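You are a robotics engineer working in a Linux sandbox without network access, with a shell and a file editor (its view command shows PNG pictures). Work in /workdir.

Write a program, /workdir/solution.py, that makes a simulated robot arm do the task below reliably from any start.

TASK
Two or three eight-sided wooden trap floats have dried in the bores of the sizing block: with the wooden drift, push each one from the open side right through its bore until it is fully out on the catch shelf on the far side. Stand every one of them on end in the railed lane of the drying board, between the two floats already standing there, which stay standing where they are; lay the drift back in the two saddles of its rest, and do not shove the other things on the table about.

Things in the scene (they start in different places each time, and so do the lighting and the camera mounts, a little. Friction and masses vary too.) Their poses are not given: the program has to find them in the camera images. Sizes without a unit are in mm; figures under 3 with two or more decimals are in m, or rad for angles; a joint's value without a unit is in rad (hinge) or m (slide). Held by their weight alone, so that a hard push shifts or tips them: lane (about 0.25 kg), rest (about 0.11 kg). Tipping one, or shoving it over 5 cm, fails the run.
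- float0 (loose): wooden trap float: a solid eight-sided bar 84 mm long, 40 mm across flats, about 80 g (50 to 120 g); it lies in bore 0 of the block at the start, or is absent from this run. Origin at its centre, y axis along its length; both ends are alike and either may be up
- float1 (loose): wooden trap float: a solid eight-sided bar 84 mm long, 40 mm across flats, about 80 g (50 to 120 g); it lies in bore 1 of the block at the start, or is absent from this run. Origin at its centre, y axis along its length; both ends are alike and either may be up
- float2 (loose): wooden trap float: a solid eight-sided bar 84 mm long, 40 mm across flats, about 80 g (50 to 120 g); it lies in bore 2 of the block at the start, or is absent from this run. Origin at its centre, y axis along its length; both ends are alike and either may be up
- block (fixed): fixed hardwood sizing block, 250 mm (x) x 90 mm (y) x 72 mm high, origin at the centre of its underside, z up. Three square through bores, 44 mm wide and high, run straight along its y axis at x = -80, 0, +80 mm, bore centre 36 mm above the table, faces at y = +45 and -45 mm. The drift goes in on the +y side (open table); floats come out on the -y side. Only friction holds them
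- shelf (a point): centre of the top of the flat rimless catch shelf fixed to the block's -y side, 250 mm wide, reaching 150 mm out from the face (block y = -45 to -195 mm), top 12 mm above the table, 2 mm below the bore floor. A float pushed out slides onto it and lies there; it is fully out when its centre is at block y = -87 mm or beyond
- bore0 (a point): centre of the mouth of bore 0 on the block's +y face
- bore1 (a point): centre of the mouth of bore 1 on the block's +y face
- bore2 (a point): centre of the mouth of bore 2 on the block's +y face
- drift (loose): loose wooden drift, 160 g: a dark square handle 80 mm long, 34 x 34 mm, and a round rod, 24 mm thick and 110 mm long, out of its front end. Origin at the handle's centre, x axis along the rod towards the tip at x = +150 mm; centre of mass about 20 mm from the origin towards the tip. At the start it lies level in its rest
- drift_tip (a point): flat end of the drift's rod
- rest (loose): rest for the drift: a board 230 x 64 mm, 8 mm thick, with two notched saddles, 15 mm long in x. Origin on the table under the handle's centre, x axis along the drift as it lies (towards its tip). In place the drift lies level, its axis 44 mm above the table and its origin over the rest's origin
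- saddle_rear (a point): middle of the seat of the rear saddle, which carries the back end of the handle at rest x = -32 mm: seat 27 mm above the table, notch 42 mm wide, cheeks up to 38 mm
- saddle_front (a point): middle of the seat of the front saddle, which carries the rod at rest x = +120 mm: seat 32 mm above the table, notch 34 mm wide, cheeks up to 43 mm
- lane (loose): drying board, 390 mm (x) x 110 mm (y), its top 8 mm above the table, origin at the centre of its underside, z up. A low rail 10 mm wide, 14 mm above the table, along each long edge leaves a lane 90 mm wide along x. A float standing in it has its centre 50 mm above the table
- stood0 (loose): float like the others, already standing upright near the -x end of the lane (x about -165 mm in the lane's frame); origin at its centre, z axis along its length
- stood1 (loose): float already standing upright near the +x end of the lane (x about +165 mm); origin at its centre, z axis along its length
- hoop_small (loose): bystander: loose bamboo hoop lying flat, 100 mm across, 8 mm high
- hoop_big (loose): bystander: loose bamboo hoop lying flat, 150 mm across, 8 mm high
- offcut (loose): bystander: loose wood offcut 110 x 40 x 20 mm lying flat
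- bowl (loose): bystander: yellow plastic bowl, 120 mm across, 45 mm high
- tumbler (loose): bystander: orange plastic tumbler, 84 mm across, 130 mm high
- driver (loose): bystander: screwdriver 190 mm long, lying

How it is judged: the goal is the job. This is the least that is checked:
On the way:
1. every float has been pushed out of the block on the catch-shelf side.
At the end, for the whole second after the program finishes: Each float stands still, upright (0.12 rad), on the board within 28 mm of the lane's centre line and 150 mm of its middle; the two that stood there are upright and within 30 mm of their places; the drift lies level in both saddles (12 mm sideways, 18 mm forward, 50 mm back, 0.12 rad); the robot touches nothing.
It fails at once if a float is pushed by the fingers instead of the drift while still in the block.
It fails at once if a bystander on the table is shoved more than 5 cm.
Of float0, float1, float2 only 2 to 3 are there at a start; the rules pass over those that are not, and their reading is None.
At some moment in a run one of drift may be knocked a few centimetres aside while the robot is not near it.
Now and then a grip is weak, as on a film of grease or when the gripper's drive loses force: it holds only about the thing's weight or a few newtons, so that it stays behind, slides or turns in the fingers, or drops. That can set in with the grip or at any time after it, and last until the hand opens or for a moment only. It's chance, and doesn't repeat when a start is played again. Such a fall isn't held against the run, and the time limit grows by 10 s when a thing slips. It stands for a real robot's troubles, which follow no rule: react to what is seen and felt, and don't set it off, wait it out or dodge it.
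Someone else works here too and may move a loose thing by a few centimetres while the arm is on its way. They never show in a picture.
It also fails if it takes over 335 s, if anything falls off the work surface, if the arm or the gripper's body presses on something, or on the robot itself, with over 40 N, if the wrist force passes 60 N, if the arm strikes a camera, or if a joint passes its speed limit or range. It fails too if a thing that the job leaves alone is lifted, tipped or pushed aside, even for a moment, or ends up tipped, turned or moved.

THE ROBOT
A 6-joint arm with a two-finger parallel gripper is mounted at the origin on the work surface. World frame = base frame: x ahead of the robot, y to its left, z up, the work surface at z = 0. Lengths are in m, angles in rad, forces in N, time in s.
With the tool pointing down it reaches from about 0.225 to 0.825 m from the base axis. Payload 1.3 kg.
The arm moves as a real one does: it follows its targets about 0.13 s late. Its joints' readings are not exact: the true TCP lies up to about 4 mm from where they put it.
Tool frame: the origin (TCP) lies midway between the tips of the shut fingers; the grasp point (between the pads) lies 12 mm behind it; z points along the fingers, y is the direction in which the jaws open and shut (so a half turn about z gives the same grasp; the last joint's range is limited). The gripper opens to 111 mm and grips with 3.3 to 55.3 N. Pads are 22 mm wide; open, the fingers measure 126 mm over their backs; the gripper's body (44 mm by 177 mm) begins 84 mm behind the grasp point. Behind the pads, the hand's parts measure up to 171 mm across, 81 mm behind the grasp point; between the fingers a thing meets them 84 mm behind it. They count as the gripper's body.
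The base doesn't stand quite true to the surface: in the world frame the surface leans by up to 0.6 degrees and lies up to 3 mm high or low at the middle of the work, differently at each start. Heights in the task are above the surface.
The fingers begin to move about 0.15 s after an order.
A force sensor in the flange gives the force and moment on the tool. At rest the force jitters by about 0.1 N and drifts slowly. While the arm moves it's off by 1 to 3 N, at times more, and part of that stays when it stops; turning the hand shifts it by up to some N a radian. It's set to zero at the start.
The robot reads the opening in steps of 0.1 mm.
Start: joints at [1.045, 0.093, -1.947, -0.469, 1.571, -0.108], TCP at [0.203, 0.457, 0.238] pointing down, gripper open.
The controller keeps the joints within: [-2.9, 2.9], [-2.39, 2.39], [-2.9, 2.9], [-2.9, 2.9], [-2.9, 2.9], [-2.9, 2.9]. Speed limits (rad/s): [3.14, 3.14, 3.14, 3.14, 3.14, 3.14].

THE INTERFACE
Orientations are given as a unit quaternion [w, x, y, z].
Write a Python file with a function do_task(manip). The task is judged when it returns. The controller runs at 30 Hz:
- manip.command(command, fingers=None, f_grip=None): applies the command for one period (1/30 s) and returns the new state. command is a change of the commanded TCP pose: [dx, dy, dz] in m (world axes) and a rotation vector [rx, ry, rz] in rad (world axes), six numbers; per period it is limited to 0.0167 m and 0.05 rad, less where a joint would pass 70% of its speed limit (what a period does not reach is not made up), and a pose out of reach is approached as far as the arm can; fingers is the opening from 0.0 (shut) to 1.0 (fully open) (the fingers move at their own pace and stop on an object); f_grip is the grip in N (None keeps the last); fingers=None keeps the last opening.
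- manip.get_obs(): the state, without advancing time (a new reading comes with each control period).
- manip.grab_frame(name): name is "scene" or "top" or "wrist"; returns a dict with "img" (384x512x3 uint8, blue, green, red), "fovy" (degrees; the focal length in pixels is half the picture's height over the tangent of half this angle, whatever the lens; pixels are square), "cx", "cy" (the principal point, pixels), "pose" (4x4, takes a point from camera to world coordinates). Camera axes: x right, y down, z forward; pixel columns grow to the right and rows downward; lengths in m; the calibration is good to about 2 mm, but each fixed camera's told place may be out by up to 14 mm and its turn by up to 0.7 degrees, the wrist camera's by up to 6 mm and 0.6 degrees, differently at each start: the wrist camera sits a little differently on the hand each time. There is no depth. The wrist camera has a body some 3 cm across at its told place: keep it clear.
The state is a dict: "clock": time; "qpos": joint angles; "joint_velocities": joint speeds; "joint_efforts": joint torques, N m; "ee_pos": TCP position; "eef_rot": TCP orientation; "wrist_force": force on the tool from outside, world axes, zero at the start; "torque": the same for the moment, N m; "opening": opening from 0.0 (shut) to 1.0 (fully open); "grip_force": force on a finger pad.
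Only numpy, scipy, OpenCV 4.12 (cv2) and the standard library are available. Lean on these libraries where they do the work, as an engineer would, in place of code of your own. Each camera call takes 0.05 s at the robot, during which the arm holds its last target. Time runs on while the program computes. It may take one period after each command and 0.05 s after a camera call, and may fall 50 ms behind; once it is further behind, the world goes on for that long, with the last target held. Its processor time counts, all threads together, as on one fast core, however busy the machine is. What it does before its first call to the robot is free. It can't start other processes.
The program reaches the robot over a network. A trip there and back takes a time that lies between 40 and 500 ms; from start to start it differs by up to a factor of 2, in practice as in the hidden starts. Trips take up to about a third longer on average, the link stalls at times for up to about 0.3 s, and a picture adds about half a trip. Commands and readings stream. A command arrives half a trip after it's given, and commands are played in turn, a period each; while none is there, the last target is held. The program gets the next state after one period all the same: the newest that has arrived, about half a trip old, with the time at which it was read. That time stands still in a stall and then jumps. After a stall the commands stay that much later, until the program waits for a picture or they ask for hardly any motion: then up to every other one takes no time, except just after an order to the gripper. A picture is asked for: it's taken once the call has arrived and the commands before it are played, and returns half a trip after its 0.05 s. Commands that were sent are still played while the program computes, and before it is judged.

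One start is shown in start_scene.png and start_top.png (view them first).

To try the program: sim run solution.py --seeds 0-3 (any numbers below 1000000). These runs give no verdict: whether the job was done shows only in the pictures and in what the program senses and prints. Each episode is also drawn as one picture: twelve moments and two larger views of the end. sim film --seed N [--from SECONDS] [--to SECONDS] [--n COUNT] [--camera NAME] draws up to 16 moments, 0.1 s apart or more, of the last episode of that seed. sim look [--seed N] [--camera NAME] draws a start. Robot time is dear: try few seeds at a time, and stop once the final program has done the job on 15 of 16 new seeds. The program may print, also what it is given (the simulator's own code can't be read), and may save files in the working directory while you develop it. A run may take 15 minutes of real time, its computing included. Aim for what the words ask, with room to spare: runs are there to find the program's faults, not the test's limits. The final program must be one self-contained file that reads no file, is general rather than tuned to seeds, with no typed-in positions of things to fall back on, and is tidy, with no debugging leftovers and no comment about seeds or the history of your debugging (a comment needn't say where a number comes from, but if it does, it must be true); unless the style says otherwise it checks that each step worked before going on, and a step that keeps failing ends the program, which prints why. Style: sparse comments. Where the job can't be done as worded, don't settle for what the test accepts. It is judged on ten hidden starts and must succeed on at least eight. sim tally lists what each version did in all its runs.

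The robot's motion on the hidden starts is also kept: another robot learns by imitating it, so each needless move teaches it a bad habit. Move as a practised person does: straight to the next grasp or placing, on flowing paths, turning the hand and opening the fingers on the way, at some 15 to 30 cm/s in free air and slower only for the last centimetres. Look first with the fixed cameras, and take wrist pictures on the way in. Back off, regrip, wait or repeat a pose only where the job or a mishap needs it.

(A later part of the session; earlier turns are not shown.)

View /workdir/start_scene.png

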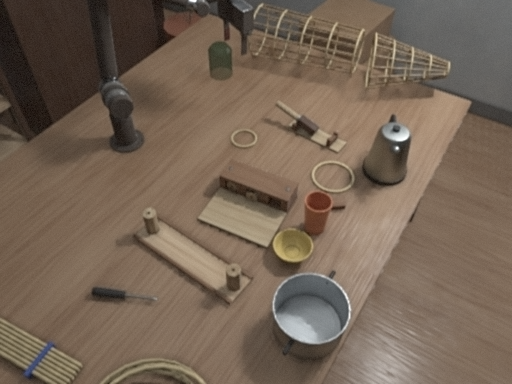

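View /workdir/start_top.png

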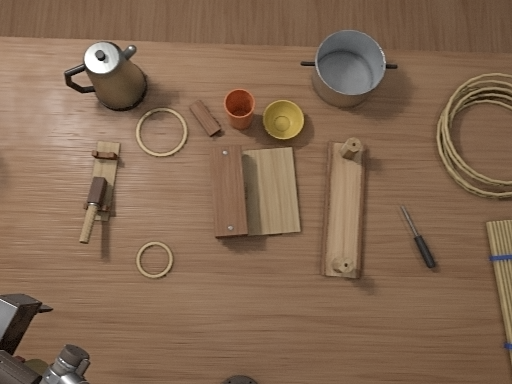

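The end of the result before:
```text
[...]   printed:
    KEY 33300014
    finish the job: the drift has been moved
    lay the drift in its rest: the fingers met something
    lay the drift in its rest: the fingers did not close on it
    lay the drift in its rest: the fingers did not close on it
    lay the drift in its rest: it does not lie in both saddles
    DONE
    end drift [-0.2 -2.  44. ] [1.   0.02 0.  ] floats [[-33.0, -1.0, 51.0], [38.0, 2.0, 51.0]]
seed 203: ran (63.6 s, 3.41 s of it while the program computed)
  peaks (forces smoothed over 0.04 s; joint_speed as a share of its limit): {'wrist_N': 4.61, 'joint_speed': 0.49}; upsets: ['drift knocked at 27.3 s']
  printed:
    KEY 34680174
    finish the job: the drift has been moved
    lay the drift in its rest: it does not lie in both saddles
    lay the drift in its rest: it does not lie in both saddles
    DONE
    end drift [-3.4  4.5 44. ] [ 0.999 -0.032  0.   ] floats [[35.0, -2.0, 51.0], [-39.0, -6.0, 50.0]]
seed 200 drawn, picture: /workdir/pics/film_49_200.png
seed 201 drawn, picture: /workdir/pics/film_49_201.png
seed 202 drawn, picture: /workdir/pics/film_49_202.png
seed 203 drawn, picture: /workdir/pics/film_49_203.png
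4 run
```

```bash
cd /workdir; python3 trace.py 8 8.3 11.2 3; python3 show.py 8 5,6,7,8,9,10| grep -v "^0\.\|^1\.[0-4]" | cut -c1-190 | head -22; cp m.png m2.png; python3 show.py 202 | awk '$1>33' | cut -c1-190
```

View /workdir/m2.png

View /workdir/m.png

```text
8.36 p [540.1 344.6  65.5] e [ 5.5 11.6  1.3] r [ -1.6   2.1 -11.7] F [-1.5  3.3 -3.1] M [-0.09 -0.05 -0.05] tau [-1.8 -3.5  0.2] w 33.8 g 45
8.46 p [536.7 339.4  65.4] e [ 5.6 11.6  1.2] r [ -1.6   2.1 -11.7] F [-0.3  2.2 -3.7] M [-0.09 -0.04 -0.04] tau [-1.8 -3.4  0.3] w 33.8 g 45
8.56 p [533.4 334.1  65.4] e [ 5.7 11.6  1.9] r [ -1.6   2.1 -11.7] F [-1.4  0.9 -3.4] M [-0.1  -0.03 -0.01] tau [-1.7 -3.4  0.3] w 33.8 g 45
8.66 p [530.2 328.9  65.2] e [ 5.8 11.6  3.1] r [ -1.6   2.1 -11.7] F [ 0.2  1.  -3.2] M [-0.1  -0.01 -0.  ] tau [-1.8 -3.5  0.2] w 33.8 g 45
8.76 p [526.9 323.7  64.3] e [ 5.6 11.   5.1] r [ -1.5   1.9 -10.8] F [ 1.2  1.2 -3.1] M [-0.12 -0.01  0.02] tau [-1.7 -3.4  0.3] w 33.8 g 45
8.86 p [523.8 318.6  62.4] e [4.3 8.6 7.3] r [-1.1  1.3 -7.6] F [ 2.7  0.5 -3.2] M [-0.13 -0.01  0.02] tau [-1.6 -3.5  0.2] w 33.8 g 45
8.96 p [522.2 314.2  60.2] e [3.1 5.  8. ] r [-0.6  0.5 -4.3] F [ 3.4 -1.4  0.4] M [-0.48  0.24 -0.13] tau [-1.8 -3.4  0.6] w 33.8 g 45
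9.21 p [522.5 312.5  60.5] e [3.5 3.3 8.8] r [ 0.2 -0.9  0. ] F [ 2.5 -0.3  1.6] M [-0.47  0.05  0.02] tau [-2.1 -2.6  0.6] w 33.8 g 45
9.32 p [521.6 312.6  59.2] e [2.6 4.1 8. ] r [ 0.6 -0.8  0.4] F [3.3 0.6 2.9] M [-0.31 -0.04  0.05] tau [-2.7 -2.3  0.4] w 33.8 g 45
9.42 p [520.4 310.9  55.9] e [1.  6.4 7.1] r [ 1.5 -0.5  0.9] F [3.2 0.5 0.9] M [-0.38 -0.13  0.08] tau [-2.4 -2.1  0.2] w 33.8 g 45
9.52 p [520.4 308.3  53.2] e [ 0.5 11.1  8.8] r [ 2.9 -0.2  0.6] F [2.  1.4 1.4] M [-0.32 -0.05  0.05] tau [-2.3 -0.7  0.1] w 33.8 g 45
9.62 p [520.6 301.9  48.7] e [ 0.3 12.4  8.6] r [ 3.1 -0.1  0.3] F [3.2 0.3 2.8] M [-0.39 -0.04  0.07] tau [-2.2 -0.7  0.2] w 33.8 g 45
9.72 p [520.5 294.7  43.6] e [-0.3 12.3  7.4] r [2.7 0.  0.3] F [2.5 0.5 3.5] M [-0.43 -0.02  0.07] tau [-2.4 -0.8  0.2] w 33.8 g 45
9.82 p [520.7 287.6  39.4] e [-0.6 12.3  6.9] r [2.6 0.  0.1] F [3.  0.4 2.9] M [-0.43 -0.03  0.06] tau [-2.5 -0.7  0.2] w 33.8 g 45
9.92 p [521.  280.4  35.2] e [-0.8 12.2  5.7] r [2.2 0.1 0. ] F [3.2 1.2 2.4] M [-0.43 -0.02  0.06] tau [-2.4 -0.7  0.2] w 33.8 g 45
10.02 p [521.2 273.2  31.6] e [-1.  12.8  3.5] r [1.4 0.1 0. ] F [2.8 0.5 2.5] M [-0.43 -0.03  0.04] tau [-2.7 -0.8  0.2] w 33.8 g 45
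10.12 p [521.3 265.9  29. ] e [-1.4 13.6  1.1] r [0.5 0.1 0. ] F [2.6 1.4 2.2] M [-0.41 -0.03  0.04] tau [-2.7 -1.6  0.3] w 33.8 g 45
10.22 p [520.1 263.6  27.5] e [-3.2 20.6 -0.4] r [1.3 0.5 0.3] F [3.8 4.4 2.3] M [ 0.4  -0.22  0.22] tau [-4.5 -2.  -0.5] w 33.8 g 45
10.32 p [519.2 263.5  27.2] e [-4.8 31.1 -0.7] r [2.3 0.7 0.7] F [ 4.7 11.7  3.5] M [ 1.84 -0.18  0.18] tau [-9.4 -1.1 -1.5] w 33.8 g 45
10.42 p [518.  263.1  27.6] e [-2.9 11.2  0.2] r [1.9 0.3 0.7] F [ 3.5 18.5  4. ] M [ 3.02 -0.05  0.15] tau [-13.4  -0.7  -2.7] w 33.8 g 45
10.52 p [519.  263.   29.3] e [-0.2 -0.8  2. ] r [ 1.8 -0.2  0.1] F [ 3.7 15.6  4.5] M [ 2.81 -0.04  0.03] tau [-4.8 -0.3 -2.3] w 33.8 g 45
10.62 p [516.  263.4  26.3] e [-3.1 -3.5 -2.6] r [0.2 0.3 0.6] F [5.  5.5 2.4] M [ 0.65 -0.36  0.28] tau [-1.4 -0.2 -0.4] w 33.8 g 45
10.72 p [516.2 263.6  26. ] e [ 0.1  0.1 -0. ] r [-0.   0.1 -0.3] F [4.4 1.5 1.5] M [ 0.05 -0.27  0.22] tau [ 0.8 -0.6  0.1] w 33.8 g 45
10.82 p [516.3 263.6  26. ] e [ 0.2 -0.1 -1.5] r [-0.2  0.1 -0.6] F [ 3.6  1.  -0.2] M [-0.01 -0.12  0.15] tau [-2.3 -1.5  0. ] w 33.8 g 45
10.92 p [516.4 263.6  26. ] e [  0.1  -1.3 -10.8] r [-0.   0.2 -0.5] F [3.7 0.5 0.3] M [-0.04 -0.01  0.06] tau [-2.6 -2.2  0. ] w 33.8 g 45
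11.02 p [514.9 263.5  26.3] e [ -2.3  -6.2 -26.5] r [0.5 0.7 0.3] F [ 4.8  2.  -0.8] M [ 0.03 -0.14  0.07] tau [ 0. -1.  0.] w 33.8 g 45
11.02 p [514.9 263.5  26.3] e [ -4.  -14.9 -32.7] r [1.6 1.  0.7] F [ 4.8  2.  -0.8] M [ 0.03 -0.14  0.07] tau [ 0. -1.  0.] w 33.8 g 45
11.02 p [514.9 263.5  26.3] e [ -5.3 -21.6 -27.1] r [2.4 1.3 1. ] F [ 4.8  2.  -0.8] M [ 0.03 -0.14  0.07] tau [ 0. -1.  0.] w 33.8 g 45
2.9 block [(3, 'w')] 0.58/0.03 0.63/0.01 0.41/-0.04 0.37/-0.04  d=[-7.1 13.  -0. ] r=[ 0.  0. -0.] hand [-0.6  0.7 -1. ] tz -1.2
3.0 rest [(3, 'w')] 0.52/0.22 0.30/0.13 0.51/0.22 0.17/-0.04  d=[-7.1  9.4  0. ] r=[-0.  -0.  -0.3] hand [-2.   1.3  0.5] tz -1.0
4.9 rest [(4, 'w')] 0.73/0.14 0.32/0.28 0.14/0.04 0.74/0.14  d=[-1.3  1.   0. ] r=[ 0.   0.  -0.3] hand [ 1.4  1.5 -0.8] tz -0.9
5.0 drift [(4, 'w')] 0.69/0.68 0.35/0.73 0.68/0.67 0.49/0.60  d=[ 1.9 -1.8 -0.1] r=[-1.2 -0.7  0.5] hand [ 1.6  1.7 -0.8] tz -0.9
5.0 drift [(4, 'w')] 0.67/0.69  d=[ 0.1 -0.  -0.3] r=[ 0.6  0.5 -0. ] hand [ 1.6  1.7 -0.9] tz -1.0
5.0 drift [(4, 'w')] 0.67/0.69  d=[-0.  0.  0.] r=[ 0. -0. -0.] hand [ 1.6  1.6 -0.9] tz -1.0
9.2 drift [(5, 'w')] 0.48/0.40 0.51/0.42 0.46/0.42  d=[-1.5  0.2 -1.3] r=[-0.1  0.   0. ] hand [-1.3  0.8 -0.7] tz -1.0
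14.6 rest [(6, 'w')] 0.61/0.23 0.61/0.23 0.63/0.24 0.15/0.16  d=[-1.5  0.3  0. ] r=[ 0.   0.  -0.1] hand [-1.7  1.4  0.2] tz -0.7
14.7 drift [(6, 'w')] 0.70/0.85 0.68/0.85 0.64/0.85 0.68/0.85  d=[-2.4  3.  -1.9] r=[-0.9  0.2  1.7] hand [-2.   1.   0.2] tz -0.7
14.7 drift [(6, 'w')] 0.66/0.85  d=[-0.6  0.2  0.9] r=[ 0.6 -0.  -0.1] hand [-2.   1.   0.1] tz -0.8
14.7 drift [(6, 'w')] 0.68/0.85  d=[ 0.4 -0.  -0.1] r=[ 0.1  0.  -0. ] hand [-1.9  1.   0. ] tz -0.8
17.8 drift [(7, 'w')] 0.70/0.25 0.73/0.25 0.73/0.25  d=[ 0.2  0.1 -1. ] r=[-0.1 -0.2 -0.1] hand [-1.7  0.9 -0.3] tz -0.8
19.8 drift [(8, 'w')] 0.64/0.16 0.61/0.16 0.56/0.16  d=[1.4 0.1 0.3] r=[ 0.  -0.2 -0.1] hand [-1.5  0.8  0. ] tz -0.8
19.8 block [(8, 'w')] 0.60  d=[ 0.4 -1.2 -0. ] r=[ 0.   0.  -0.1] hand [-0.7  0.4  0.6] tz -0.6
23.1 drift [(9, 'w')] 0.64/0.16 0.64/0.16 0.63/0.16  d=[0.  0.1 0.2] r=[ 0.  -0.2 -0. ] hand [-0.6  0.4  0.5] tz -0.6
23.1 block [(9, 'w')] 0.61  d=[-0.  0. -0.] r=[0. 0. 0.] hand [-0.7  0.5  0.3] tz -0.6
25.7 drift [(11, 'w')] 0.66/0.26 0.65/0.28 0.66/0.28  d=[-1.1 -0.2 -0.4] r=[ 0. -0.  0.] hand [-0.5 -0.4  0.2] tz -0.6
25.8 rest [(10, 't'), (11, 'w')] 0.69/0.20 0.69/0.15 0.39/0.10 0.37/0.11  d=[-0.9  0.4  0. ] r=[0.  0.  0.1] hand [-1.7 -1.   0. ] tz -0.7
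28.7 rest [(12, 'w')] 0.72/0.38 0.45/0.11 0.72/0.38 0.36/0.08  d=[0.1 0.2 0. ] r=[-0. -0. -0.] hand [-1.6 -1.  -0. ] tz -0.7
28.8 drift [(12, 'w')] 0.65/0.46 0.57/0.43 0.68/0.46 0.57/0.44  d=[-0.3  0.7 -0.5] r=[ 1.1 -1.5 -0. ] hand [-1.7 -1.2 -0. ] tz -0.7
28.8 drift [(12, 'w')] 0.62/0.45  d=[ 0.2 -0.   0.5] r=[-0.5  1.5 -0. ] hand [-1.7 -1.2 -0.2] tz -0.8
28.8 drift [(12, 'w')] 0.63/0.45  d=[ 0. -0. -0.] r=[-0.  -0.1 -0. ] hand [-1.7 -1.2 -0.2] tz -0.8
34.5 float1 [(17, 'w')] 0.57/0.18 0.57/0.17 0.58/0.17  d=[-0.9  0.1  0.9] r=[0.  0.  0.1] hand [-0.1 -0.2 -0.1] tz -2.2
34.7 lane [(16, 's'), (17, 'w')] 0.53/0.18 0.50/0.20 0.53/0.18 0.39/0.10  d=[-2.6  0.5  0. ] r=[ 0.  -0.  -0.2] hand [-1.3  0.6 -0.7] tz -2.5
34.7 float0 [(16, 's'), (17, 'w')] 0.50/0.39 0.50/0.34 0.20/-0.07  d=[-0.5 -2.2 -0.5] r=[ 1.7 -0.  -0.1] hand [-0.9  0.6 -0.4] tz -2.5
37.3 float1 [(18, 'w')] 0.61/0.74 0.60/0.74  d=[-0.3 -0.3  0.2] r=[-0.5 -0.1 -0.2] hand [-0.4  0.6  0.2] tz -2.4
37.6 float0 [(19, 't'), (20, 's')] 0.47/0.38 0.43/0.37  d=[-0.1 -0.2  1. ] r=[-0.9  0.   0. ] hand [-0.4  0.6  0.2] tz -2.4
37.7 float1 [(19, 't'), (20, 's')] 0.46/0.32 0.46/0.30  d=[-0.2 -0.1  0.8] r=[0.4 0.  0. ] hand [-0.3  0.6  0. ] tz -2.4
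37.8 drift [(19, 't'), (20, 's')] 0.24/0.24 0.46/0.10 0.39/0.37 0.44/0.12  d=[-32.5   2.2 -19.7] r=[ 2.   4.  -6.7] hand [-0.3  0.6  0.1] tz -2.4
37.8 drift [(19, 't'), (20, 's')] 0.37/0.48  d=[-0.5 -0.6  1. ] r=[-1.2 -3.9 -1.3] hand [-0.3  0.7  0.1] tz -2.4
37.8 drift [(19, 't'), (20, 's')] 0.39/0.09 FAIL d=[0. 0. 0.] r=[0. 0. 0.] hand [-0.3  0.7  0.1] tz -2.4
40.9 rest [(21, 'w')] 0.60/0.18 0.37/-0.04 0.19/0.13 0.14/-0.01  d=[-0.1 -0.3 -0. ] r=[-0.  -0.   0.1] hand [-0.4  0.3  0.2] tz -2.3
40.9 drift [(21, 'w')] 0.55/0.72 0.62/0.73 0.23/0.09 0.56/0.73  d=[ 4.8 -8.4  4. ] r=[-3.4 -1.4  9. ] hand [-0.4  0.3  0.4] tz -2.3
40.9 drift [(21, 'w')] 0.53/0.74 FAIL d=[0. 0. 0.] r=[0. 0. 0.] hand [-0.4  0.3  0.4] tz -2.3
43.8 rest [(22, 'w')] 0.61/0.24 0.59/0.25 0.58/0.25 0.22/0.09  d=[ 1.7 -2.4 -0. ] r=[0.  0.  0.7] hand [ 0.   0.6 -0.1] tz -2.4
43.9 drift [(22, 'w')] 0.57/0.74 0.62/0.74 0.49/0.73 0.54/0.73  d=[ 4.4 -3.9 -5.8] r=[-0.6 -1.6  1.9] hand [ 0.   0.6 -0. ] tz -2.4
47.5 rest [(23, 'w')] 0.48/0.17 0.54/0.19 0.54/0.20 0.17/-0.08  d=[ 2.2 -9.1 -0. ] r=[ 0.  -0.   3.3] hand [ 0.   0.7 -0.3] tz -2.4
47.5 drift [(23, 'w')] 0.29/0.70 0.58/0.71 0.53/0.82 0.58/0.74  d=[-0.5 -9.9  5.1] r=[-2.2  1.2  3.2] hand [ 0.1  0.7 -0.2] tz -2.4
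47.5 drift [(23, 'w')] 0.47/0.72 FAIL d=[0. 0. 0.] r=[0. 0. 0.] hand [ 0.1  0.7 -0.2] tz -2.4
51.3 rest [(24, 'w')] 0.40/0.21 0.48/0.14 0.36/0.10 0.20/0.13  d=[ 2.  -8.6 -0. ] r=[ 0. -0.  3.] hand [ 0.   0.7 -0.2] tz -2.4
51.3 drift [(24, 'w')] 0.35/0.74 0.57/0.71 0.56/0.81 0.60/0.82  d=[-2.1 -8.6 12.4] r=[-0.3 10.4  1.7] hand [ 0.   0.7 -0.1] tz -2.4
51.3 drift [(24, 'w')] 0.66/0.80  d=[-0.7  0.   2.7] r=[ 6.5  1.  -0. ] hand [ 0.   0.7 -0.3] tz -2.4
51.3 drift [(24, 'w')] 0.67/0.80  d=[-0.   0.   0.2] r=[-0.   0.1 -0. ] hand [ 0.   0.6 -0.4] tz -2.4
54.1 drift [(26, 'w')] 0.67/0.21 0.61/0.22 0.56/0.21  d=[-0.5 -0.1 -2.8] r=[-0.   0.4  0. ] hand [ 0.   0.6 -0.3] tz -2.4
54.2 rest [(25, 't'), (26, 'w')] 0.62/0.24 0.62/0.24 0.43/0.19 0.23/0.18  d=[ 6.  -2.4 -0. ] r=[-0.   0.   0.7] hand [ 0.4  0.8 -0.5] tz -2.4
56.9 rest [(27, 'w')] 0.74/0.40 0.71/0.40 0.73/0.40 0.73/0.40  d=[ 0.3  0.2 -0. ] r=[-0. -0. -0.] hand [ 0.4  0.8 -0.2] tz -2.4
56.9 drift [(27, 'w')] 0.56/0.42 0.64/0.43 0.65/0.43 0.35/0.36  d=[-0.9 -0.9  0.8] r=[-2.3 -4.1  0.7] hand [ 0.4  0.8 -0.2] tz -2.4
56.9 drift [(27, 'w')] 0.50/0.41 FAIL d=[0. 0. 0.] r=[0. 0. 0.] hand [ 0.4  0.8 -0.2] tz -2.4
57.7 rest [(28, 'w')] 0.68/0.39 0.68/0.39 0.68/0.39 0.69/0.39  d=[ 0.1 -0.3  0. ] r=[0.  0.  0.2] hand [ 0.4  0.8 -0.6] tz -2.4
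57.7 drift [(28, 'w')] 0.59/0.82 0.57/0.82 0.56/0.81 0.38/0.51  d=[ 1.3 -0.5 -0.9] r=[-1.5  4.3 -0.1] hand [ 0.5  0.9 -0.6] tz -2.5
57.7 drift [(28, 'w')] 0.52/0.80 FAIL d=[0. 0. 0.] r=[0. 0. 0.] hand [ 0.5  0.9 -0.6] tz -2.5
58.0 float0 [(29, 't'), (30, 's')] 0.59/0.29 0.55/0.24  d=[-0.1  0.1  0.5] r=[-0.7  0.   0. ] hand [ 0.4  0.8 -0.6] tz -2.5
58.1 float1 [(29, 't'), (30, 's')] 0.53/0.27 0.53/0.26  d=[-0.1  0.   0.7] r=[ 0.1 -0.   0. ] hand [ 0.4  0.8 -0.6] tz -2.5
58.2 drift [(29, 't'), (30, 's')] 0.45/0.47 0.45/0.47 0.37/0.41 0.41/0.37  d=[ 0.8  0.3 -0.5] r=[ 0.1 -0.3  0.3] hand [ 0.2  1.  -0.6] tz -2.5
58.2 drift [(29, 't'), (30, 's')] 0.47/0.48  d=[ 1.2 -0.7  0.3] r=[3.8 0.1 0.5] hand [ 0.2  1.  -0.6] tz -2.5
58.2 drift [(29, 't'), (30, 's')] 0.48/0.49  d=[-0.1 -0.   0. ] r=[ 0. -0. -0.] hand [ 0.2  1.  -0.6] tz -2.5
```

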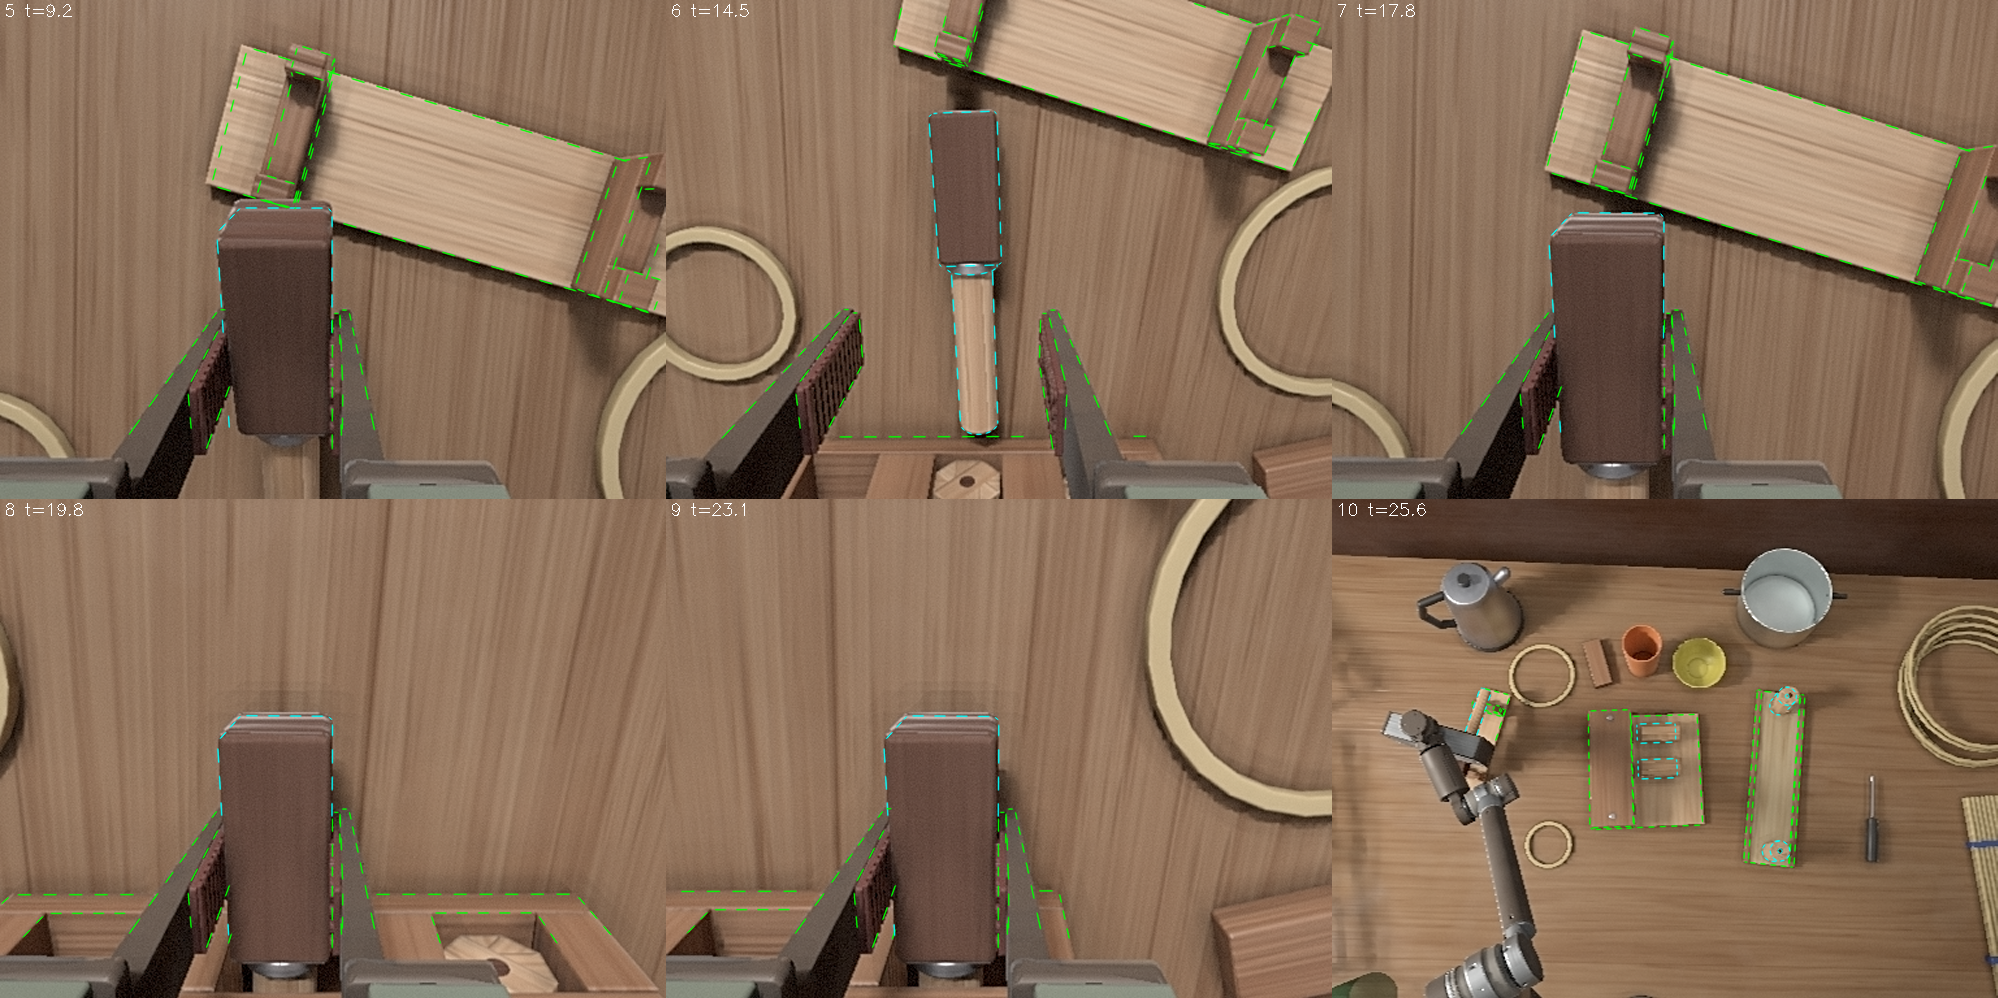

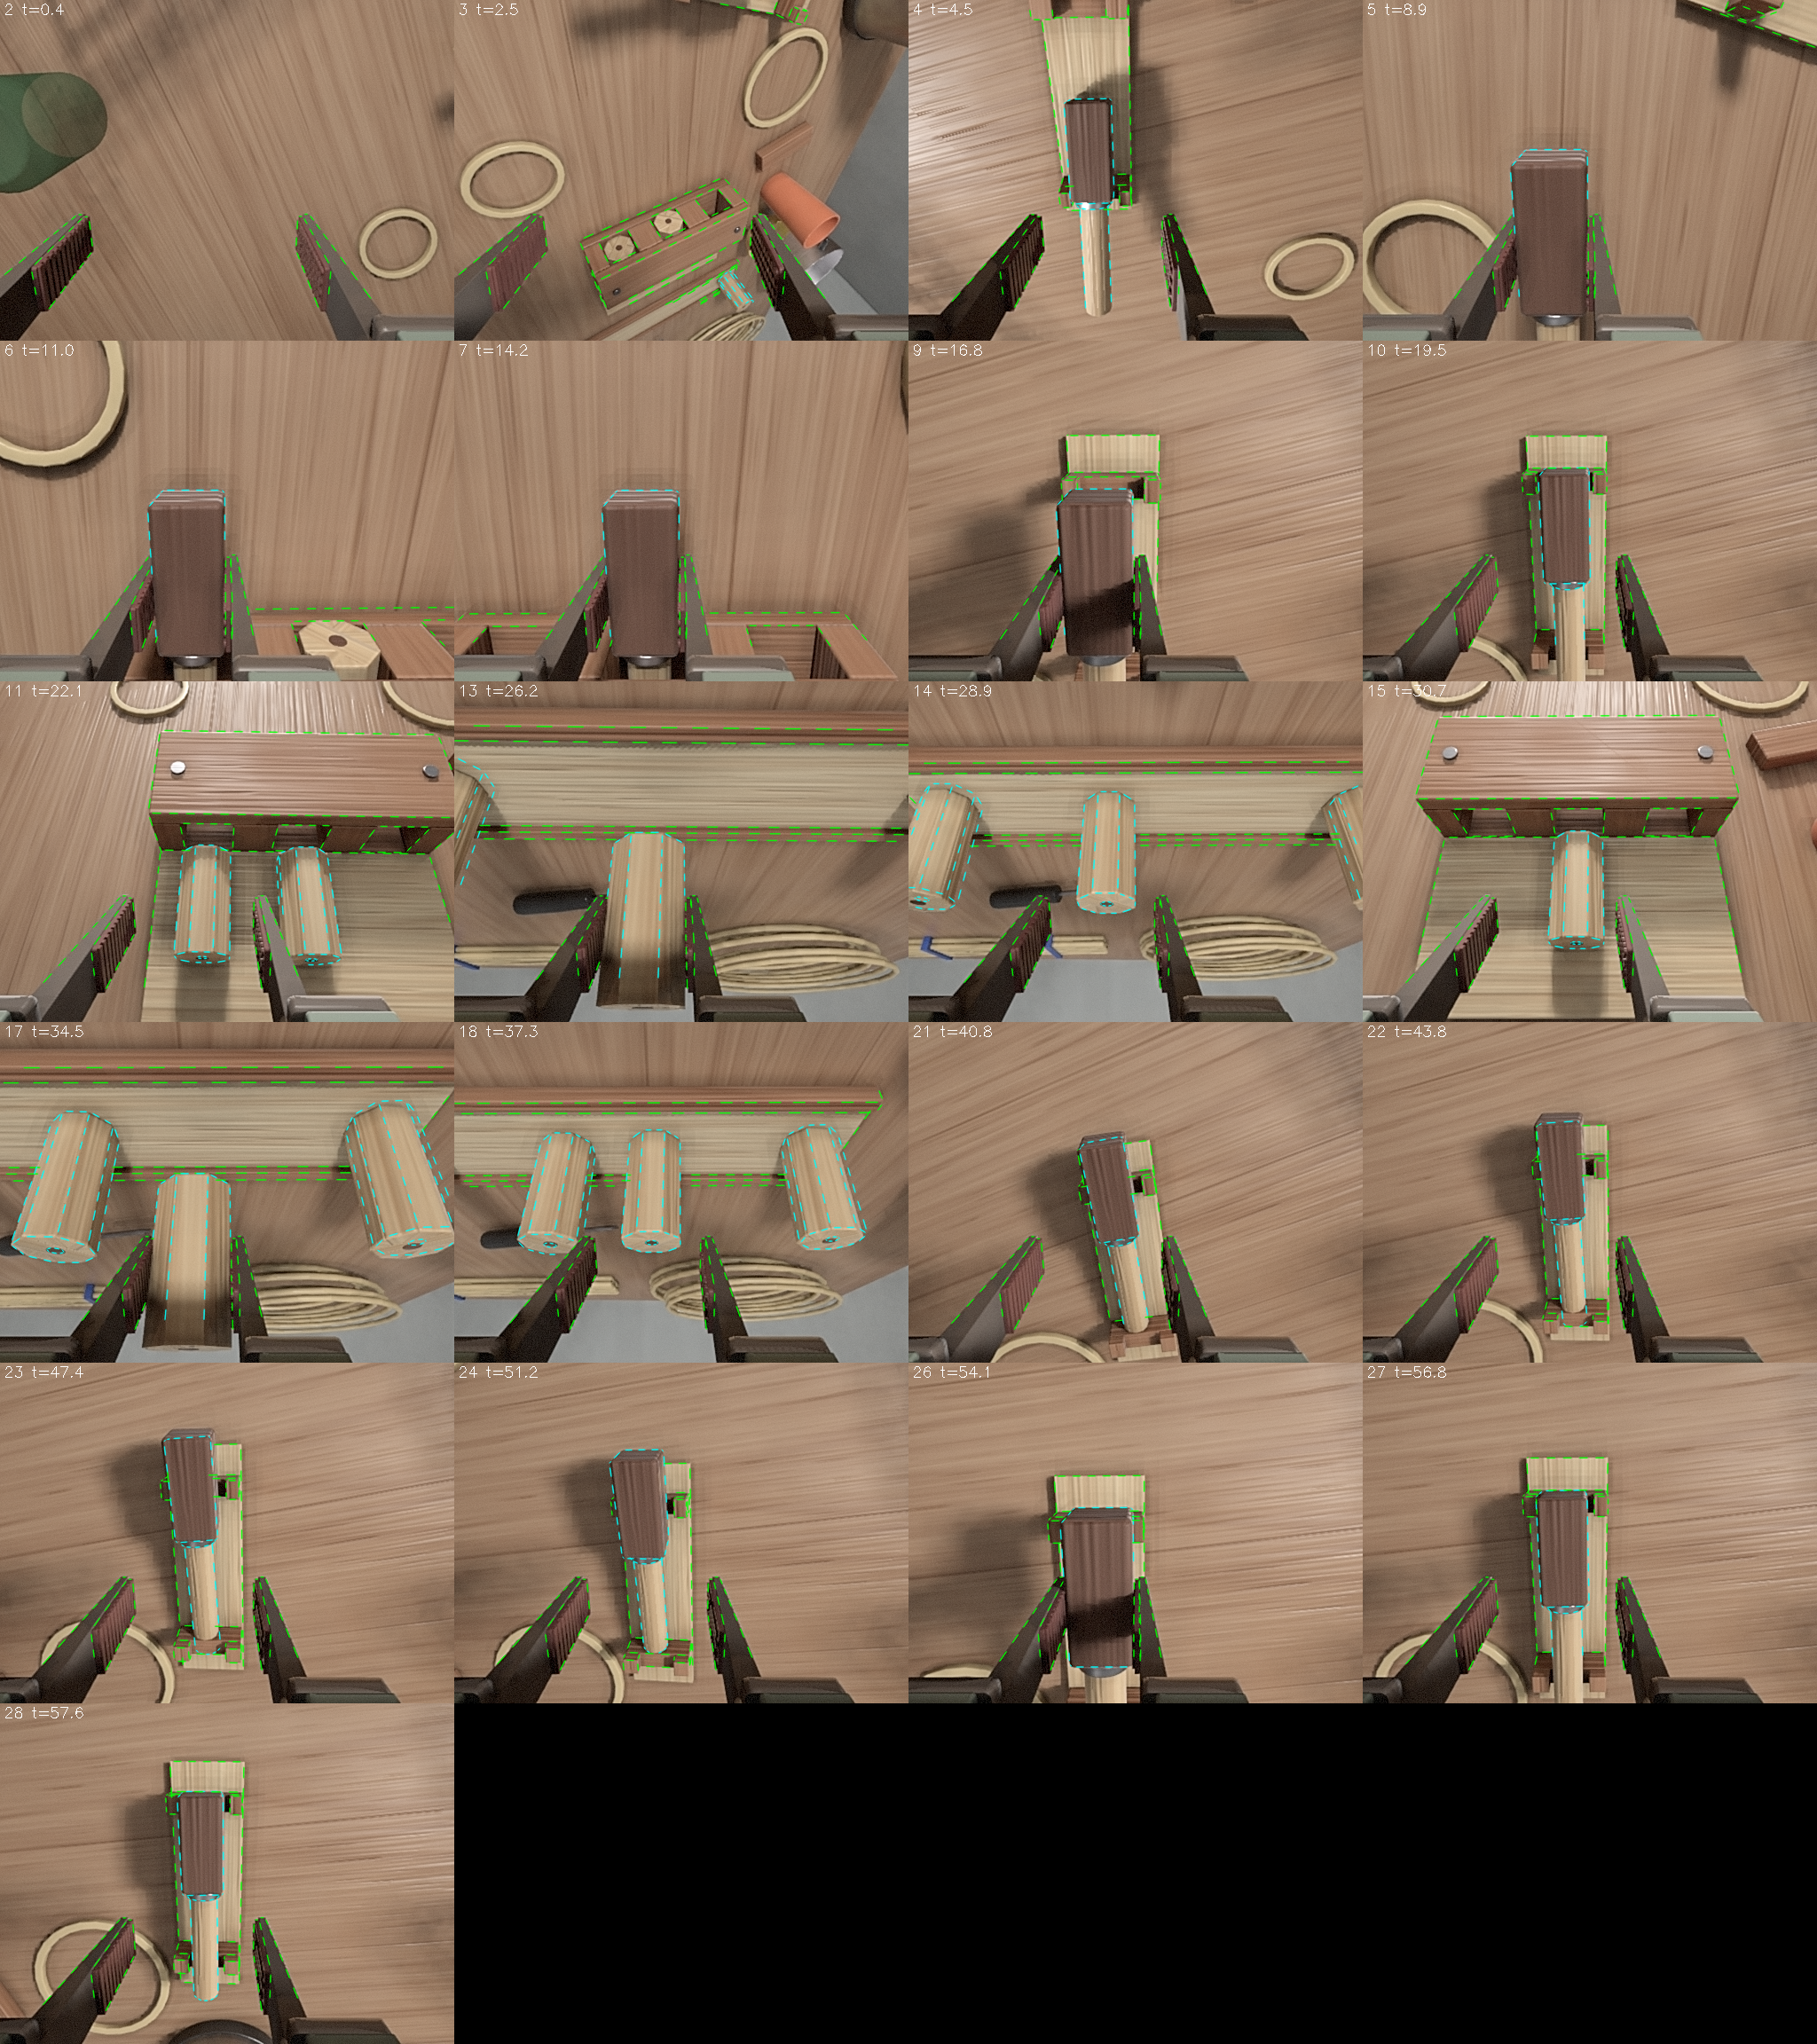

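```bash
cd /workdir; python3 show.py 203 | awk '$1>42' | cut -c1-190; python3 - <<'E'
from show import *
out=[]
for s,ids in ((202,[19,20,21,27,28]),(203,None)):
    log,fr,ev=loadrun(s)
    if ids is None:
        t=[i for i in range(len(fr)) if fr[i][0]=='top' and fr[i+1][0]=='scene'][1]; ids=[t,t+1,t+2]+[i for i in range(t+3,len(fr)) if fr[i][0]=='wrist'][1:]
    for i in ids:
        e=[e for e in ev if i in e[2] and e[1]=='drift'][-1]; w=world(fr,e[5]); p=Picture(*fr[i])
        c=p.project(apply(inv(w.pose(p.camera,p.tcp))@w.pose('drift',p.tcp),[.05,0,0])); h=140 if p.camera=='wrist' else 50; z=250/h
        x,y=int(np.clip(c[0],h,512-h)),int(np.clip(c[1],h,384-h))
        im=cv2.resize(draw(w,p,fr[i][1]['img'],z=z,crop=(y-h,y+h,x-h,x+h)),(500,500)); cv2.putText(im,f'{s}:{i}',(4,16),0,.6,(255,255,255)); out.append(im)
cv2.imwrite('m.png',grid(out,4))
E
```

View /workdir/m.png

```text
42.1 rest [(21, 'w')] 0.65/0.06 0.71/0.18 0.19/0.11 0.38/-0.22  d=[ 7.5 12.1 -0. ] r=[-0.  -0.  -3.7] hand [-0.5 -1.  -0.4] tz 0.6
42.2 drift [(21, 'w')] 0.59/0.70 0.63/0.73 0.65/0.60 0.44/0.74  d=[  3.4   2.8 -26.3] r=[  0.7 -12.5  -2.7] hand [-0.5 -1.  -0.3] tz 0.6
45.3 drift [(23, 'w')] 0.32/0.10 0.55/0.19 0.58/0.08  d=[-6.5 -0.2 19. ] r=[ 0.  -1.5  0. ] hand [-0.5 -0.9 -0.3] tz 0.5
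45.5 rest [(22, 't'), (23, 'w')] 0.69/0.18 0.66/0.19 0.21/0.18 0.50/0.11  d=[-0.   1.3 -0. ] r=[-0.  -0.   0.1] hand [-0.4  0.1 -0.1] tz 0.6
48.3 rest [(24, 'w')] 0.74/0.19 0.74/0.18 0.37/0.03 0.22/-0.04  d=[-0.3  0.3 -0. ] r=[ 0.  -0.  -0.2] hand [-0.5  0.1 -0.1] tz 0.6
48.4 drift [(24, 'w')] 0.61/0.20 0.67/0.22 0.66/0.21 0.64/0.21  d=[ 17.7  -0.2 -16.2] r=[ -2.1 -10.9  -0. ] hand [-0.5  0.1 -0. ] tz 0.6
48.4 drift [(24, 'w')] 0.63/0.22  d=[-0.9  0.5  3. ] r=[ 2.1  2.8 -0.3] hand [-0.5  0.1  0. ] tz 0.6
48.4 drift [(24, 'w')] 0.63/0.22  d=[ 0.  -0.  -0.2] r=[ 0.   0.1 -0. ] hand [-0.5  0.1  0. ] tz 0.6
49.1 rest [(25, 'w')] 0.69/0.13 0.69/0.13 0.69/0.13 0.17/-0.27  d=[ 0.4  0.  -0. ] r=[-0.  0. -0.] hand [-0.4  0.1 -0. ] tz 0.6
49.2 drift [(25, 'w')] 0.63/0.54 0.62/0.61 0.48/0.62 0.41/0.46  d=[ 0.3 -0.1 -0.6] r=[-0.1 -0.7  0.3] hand [-0.3  0.1 -0.1] tz 0.6
49.2 drift [(25, 'w')] 0.62/0.54  d=[-0.1  0.1  0.5] r=[ 0.2  0.7 -0.1] hand [-0.4  0.1 -0.1] tz 0.6
49.2 drift [(25, 'w')] 0.63/0.54  d=[ 0.1 -0.1 -0.1] r=[-0.1  0.1  0. ] hand [-0.4  0.1 -0.2] tz 0.6
52.1 drift [(27, 'w')] 0.40/0.16 0.58/0.14 0.52/0.16  d=[-3.8 -0.2 16. ] r=[0.1 0.4 0. ] hand [-0.3  0.1 -0.2] tz 0.5
52.3 rest [(26, 't'), (27, 'w')] 0.65/0.09 0.66/0.09 0.19/0.20 0.20/0.17  d=[0.1 0.3 0. ] r=[ 0.  -0.   0.2] hand [-0.7  0.7 -0.2] tz 0.6
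55.0 rest [(28, 'w')] 0.73/0.31 0.73/0.31 0.34/0.06 0.73/0.31  d=[ 0.1  0.1 -0. ] r=[ 0.   0.  -0.2] hand [-0.7  0.7 -0.2] tz 0.6
55.1 drift [(28, 'w')] 0.54/0.34 0.64/0.36 0.56/0.34 0.43/0.27  d=[ 11.4   0.1 -20.7] r=[  1.5 -10.9   0.7] hand [-0.7  0.7 -0.1] tz 0.6
55.1 drift [(28, 'w')] 0.58/0.36  d=[-2.2  0.6  7.5] r=[-1.5  3.2 -0.6] hand [-0.7  0.7 -0.1] tz 0.6
55.1 drift [(28, 'w')] 0.58/0.36  d=[ 0.  -0.  -0.2] r=[-0.   0.2  0. ] hand [-0.7  0.7 -0.1] tz 0.6
55.8 rest [(29, 'w')] 0.64/0.25 0.64/0.25 0.16/-0.10 0.65/0.25  d=[ 0.1 -0.1 -0. ] r=[-0.   0.   0.1] hand [-0.6  0.7 -0.1] tz 0.5
55.9 drift [(29, 'w')] 0.65/0.68 0.57/0.67 0.64/0.64 0.25/0.13  d=[-0.1 -0.1  0.2] r=[-1.  -0.9  0.3] hand [-0.6  0.7 -0.1] tz 0.5
55.9 drift [(29, 'w')] 0.62/0.64 FAIL d=[0. 0. 0.] r=[0. 0. 0.] hand [-0.6  0.7 -0.1] tz 0.5
58.9 drift [(31, 'w')] 0.45/0.17 0.59/0.18 0.59/0.17  d=[-4.  -0.1  8.9] r=[0.1 4.8 0.1] hand [-0.6  0.6 -0.2] tz 0.5
59.0 rest [(30, 't'), (31, 'w')] 0.65/0.18 0.65/0.18 0.41/0.15 0.22/0.17  d=[-0.2  0.2  0. ] r=[0.  0.  0.2] hand [-0.6  0.8 -0.1] tz 0.6
61.8 rest [(32, 'w')] 0.68/0.32 0.68/0.32 0.68/0.32 0.38/-0.02  d=[ 0. -0. -0.] r=[-0.  -0.  -0.2] hand [-0.5  0.8 -0.2] tz 0.5
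61.8 drift [(32, 'w')] 0.64/0.42 0.50/0.44 0.65/0.43 0.44/0.36  d=[-0.6  0.9  0.1] r=[ 0.9 -1.9 -0.3] hand [-0.7  0.5 -0.2] tz 0.5
61.8 drift [(32, 'w')] 0.60/0.42 FAIL d=[0. 0. 0.] r=[0. 0. 0.] hand [-0.7  0.5 -0.2] tz 0.5
62.2 float0 [(33, 't'), (34, 's')] 0.61/0.35 0.59/0.36  d=[-0.   0.5  0.1] r=[3.  0.1 0.1] hand [-0.7  0.5 -0.2] tz 0.5
62.2 float2 [(33, 't'), (34, 's')] 0.59/0.27 0.59/0.37  d=[-0. -0.  0.] r=[-0.5  0.1  0. ] hand [-0.7  0.5 -0.2] tz 0.5
62.3 drift [(33, 't'), (34, 's')] 0.46/0.51 0.49/0.49 0.42/0.39 0.36/0.22  d=[0.2 0.6 0.3] r=[ 0.2  0.8 -0.4] hand [-0.7  0.6 -0.2] tz 0.5
62.3 drift [(33, 't'), (34, 's')] 0.47/0.48  d=[-0.5  2.9 -0.4] r=[-1.1  1.1 -1.2] hand [-0.7  0.6 -0.2] tz 0.5
62.3 drift [(33, 't'), (34, 's')] 0.48/0.48  d=[-0.3 -0.1 -0.1] r=[ 0.  -0.  -0.1] hand [-0.7  0.6 -0.2] tz 0.5
```

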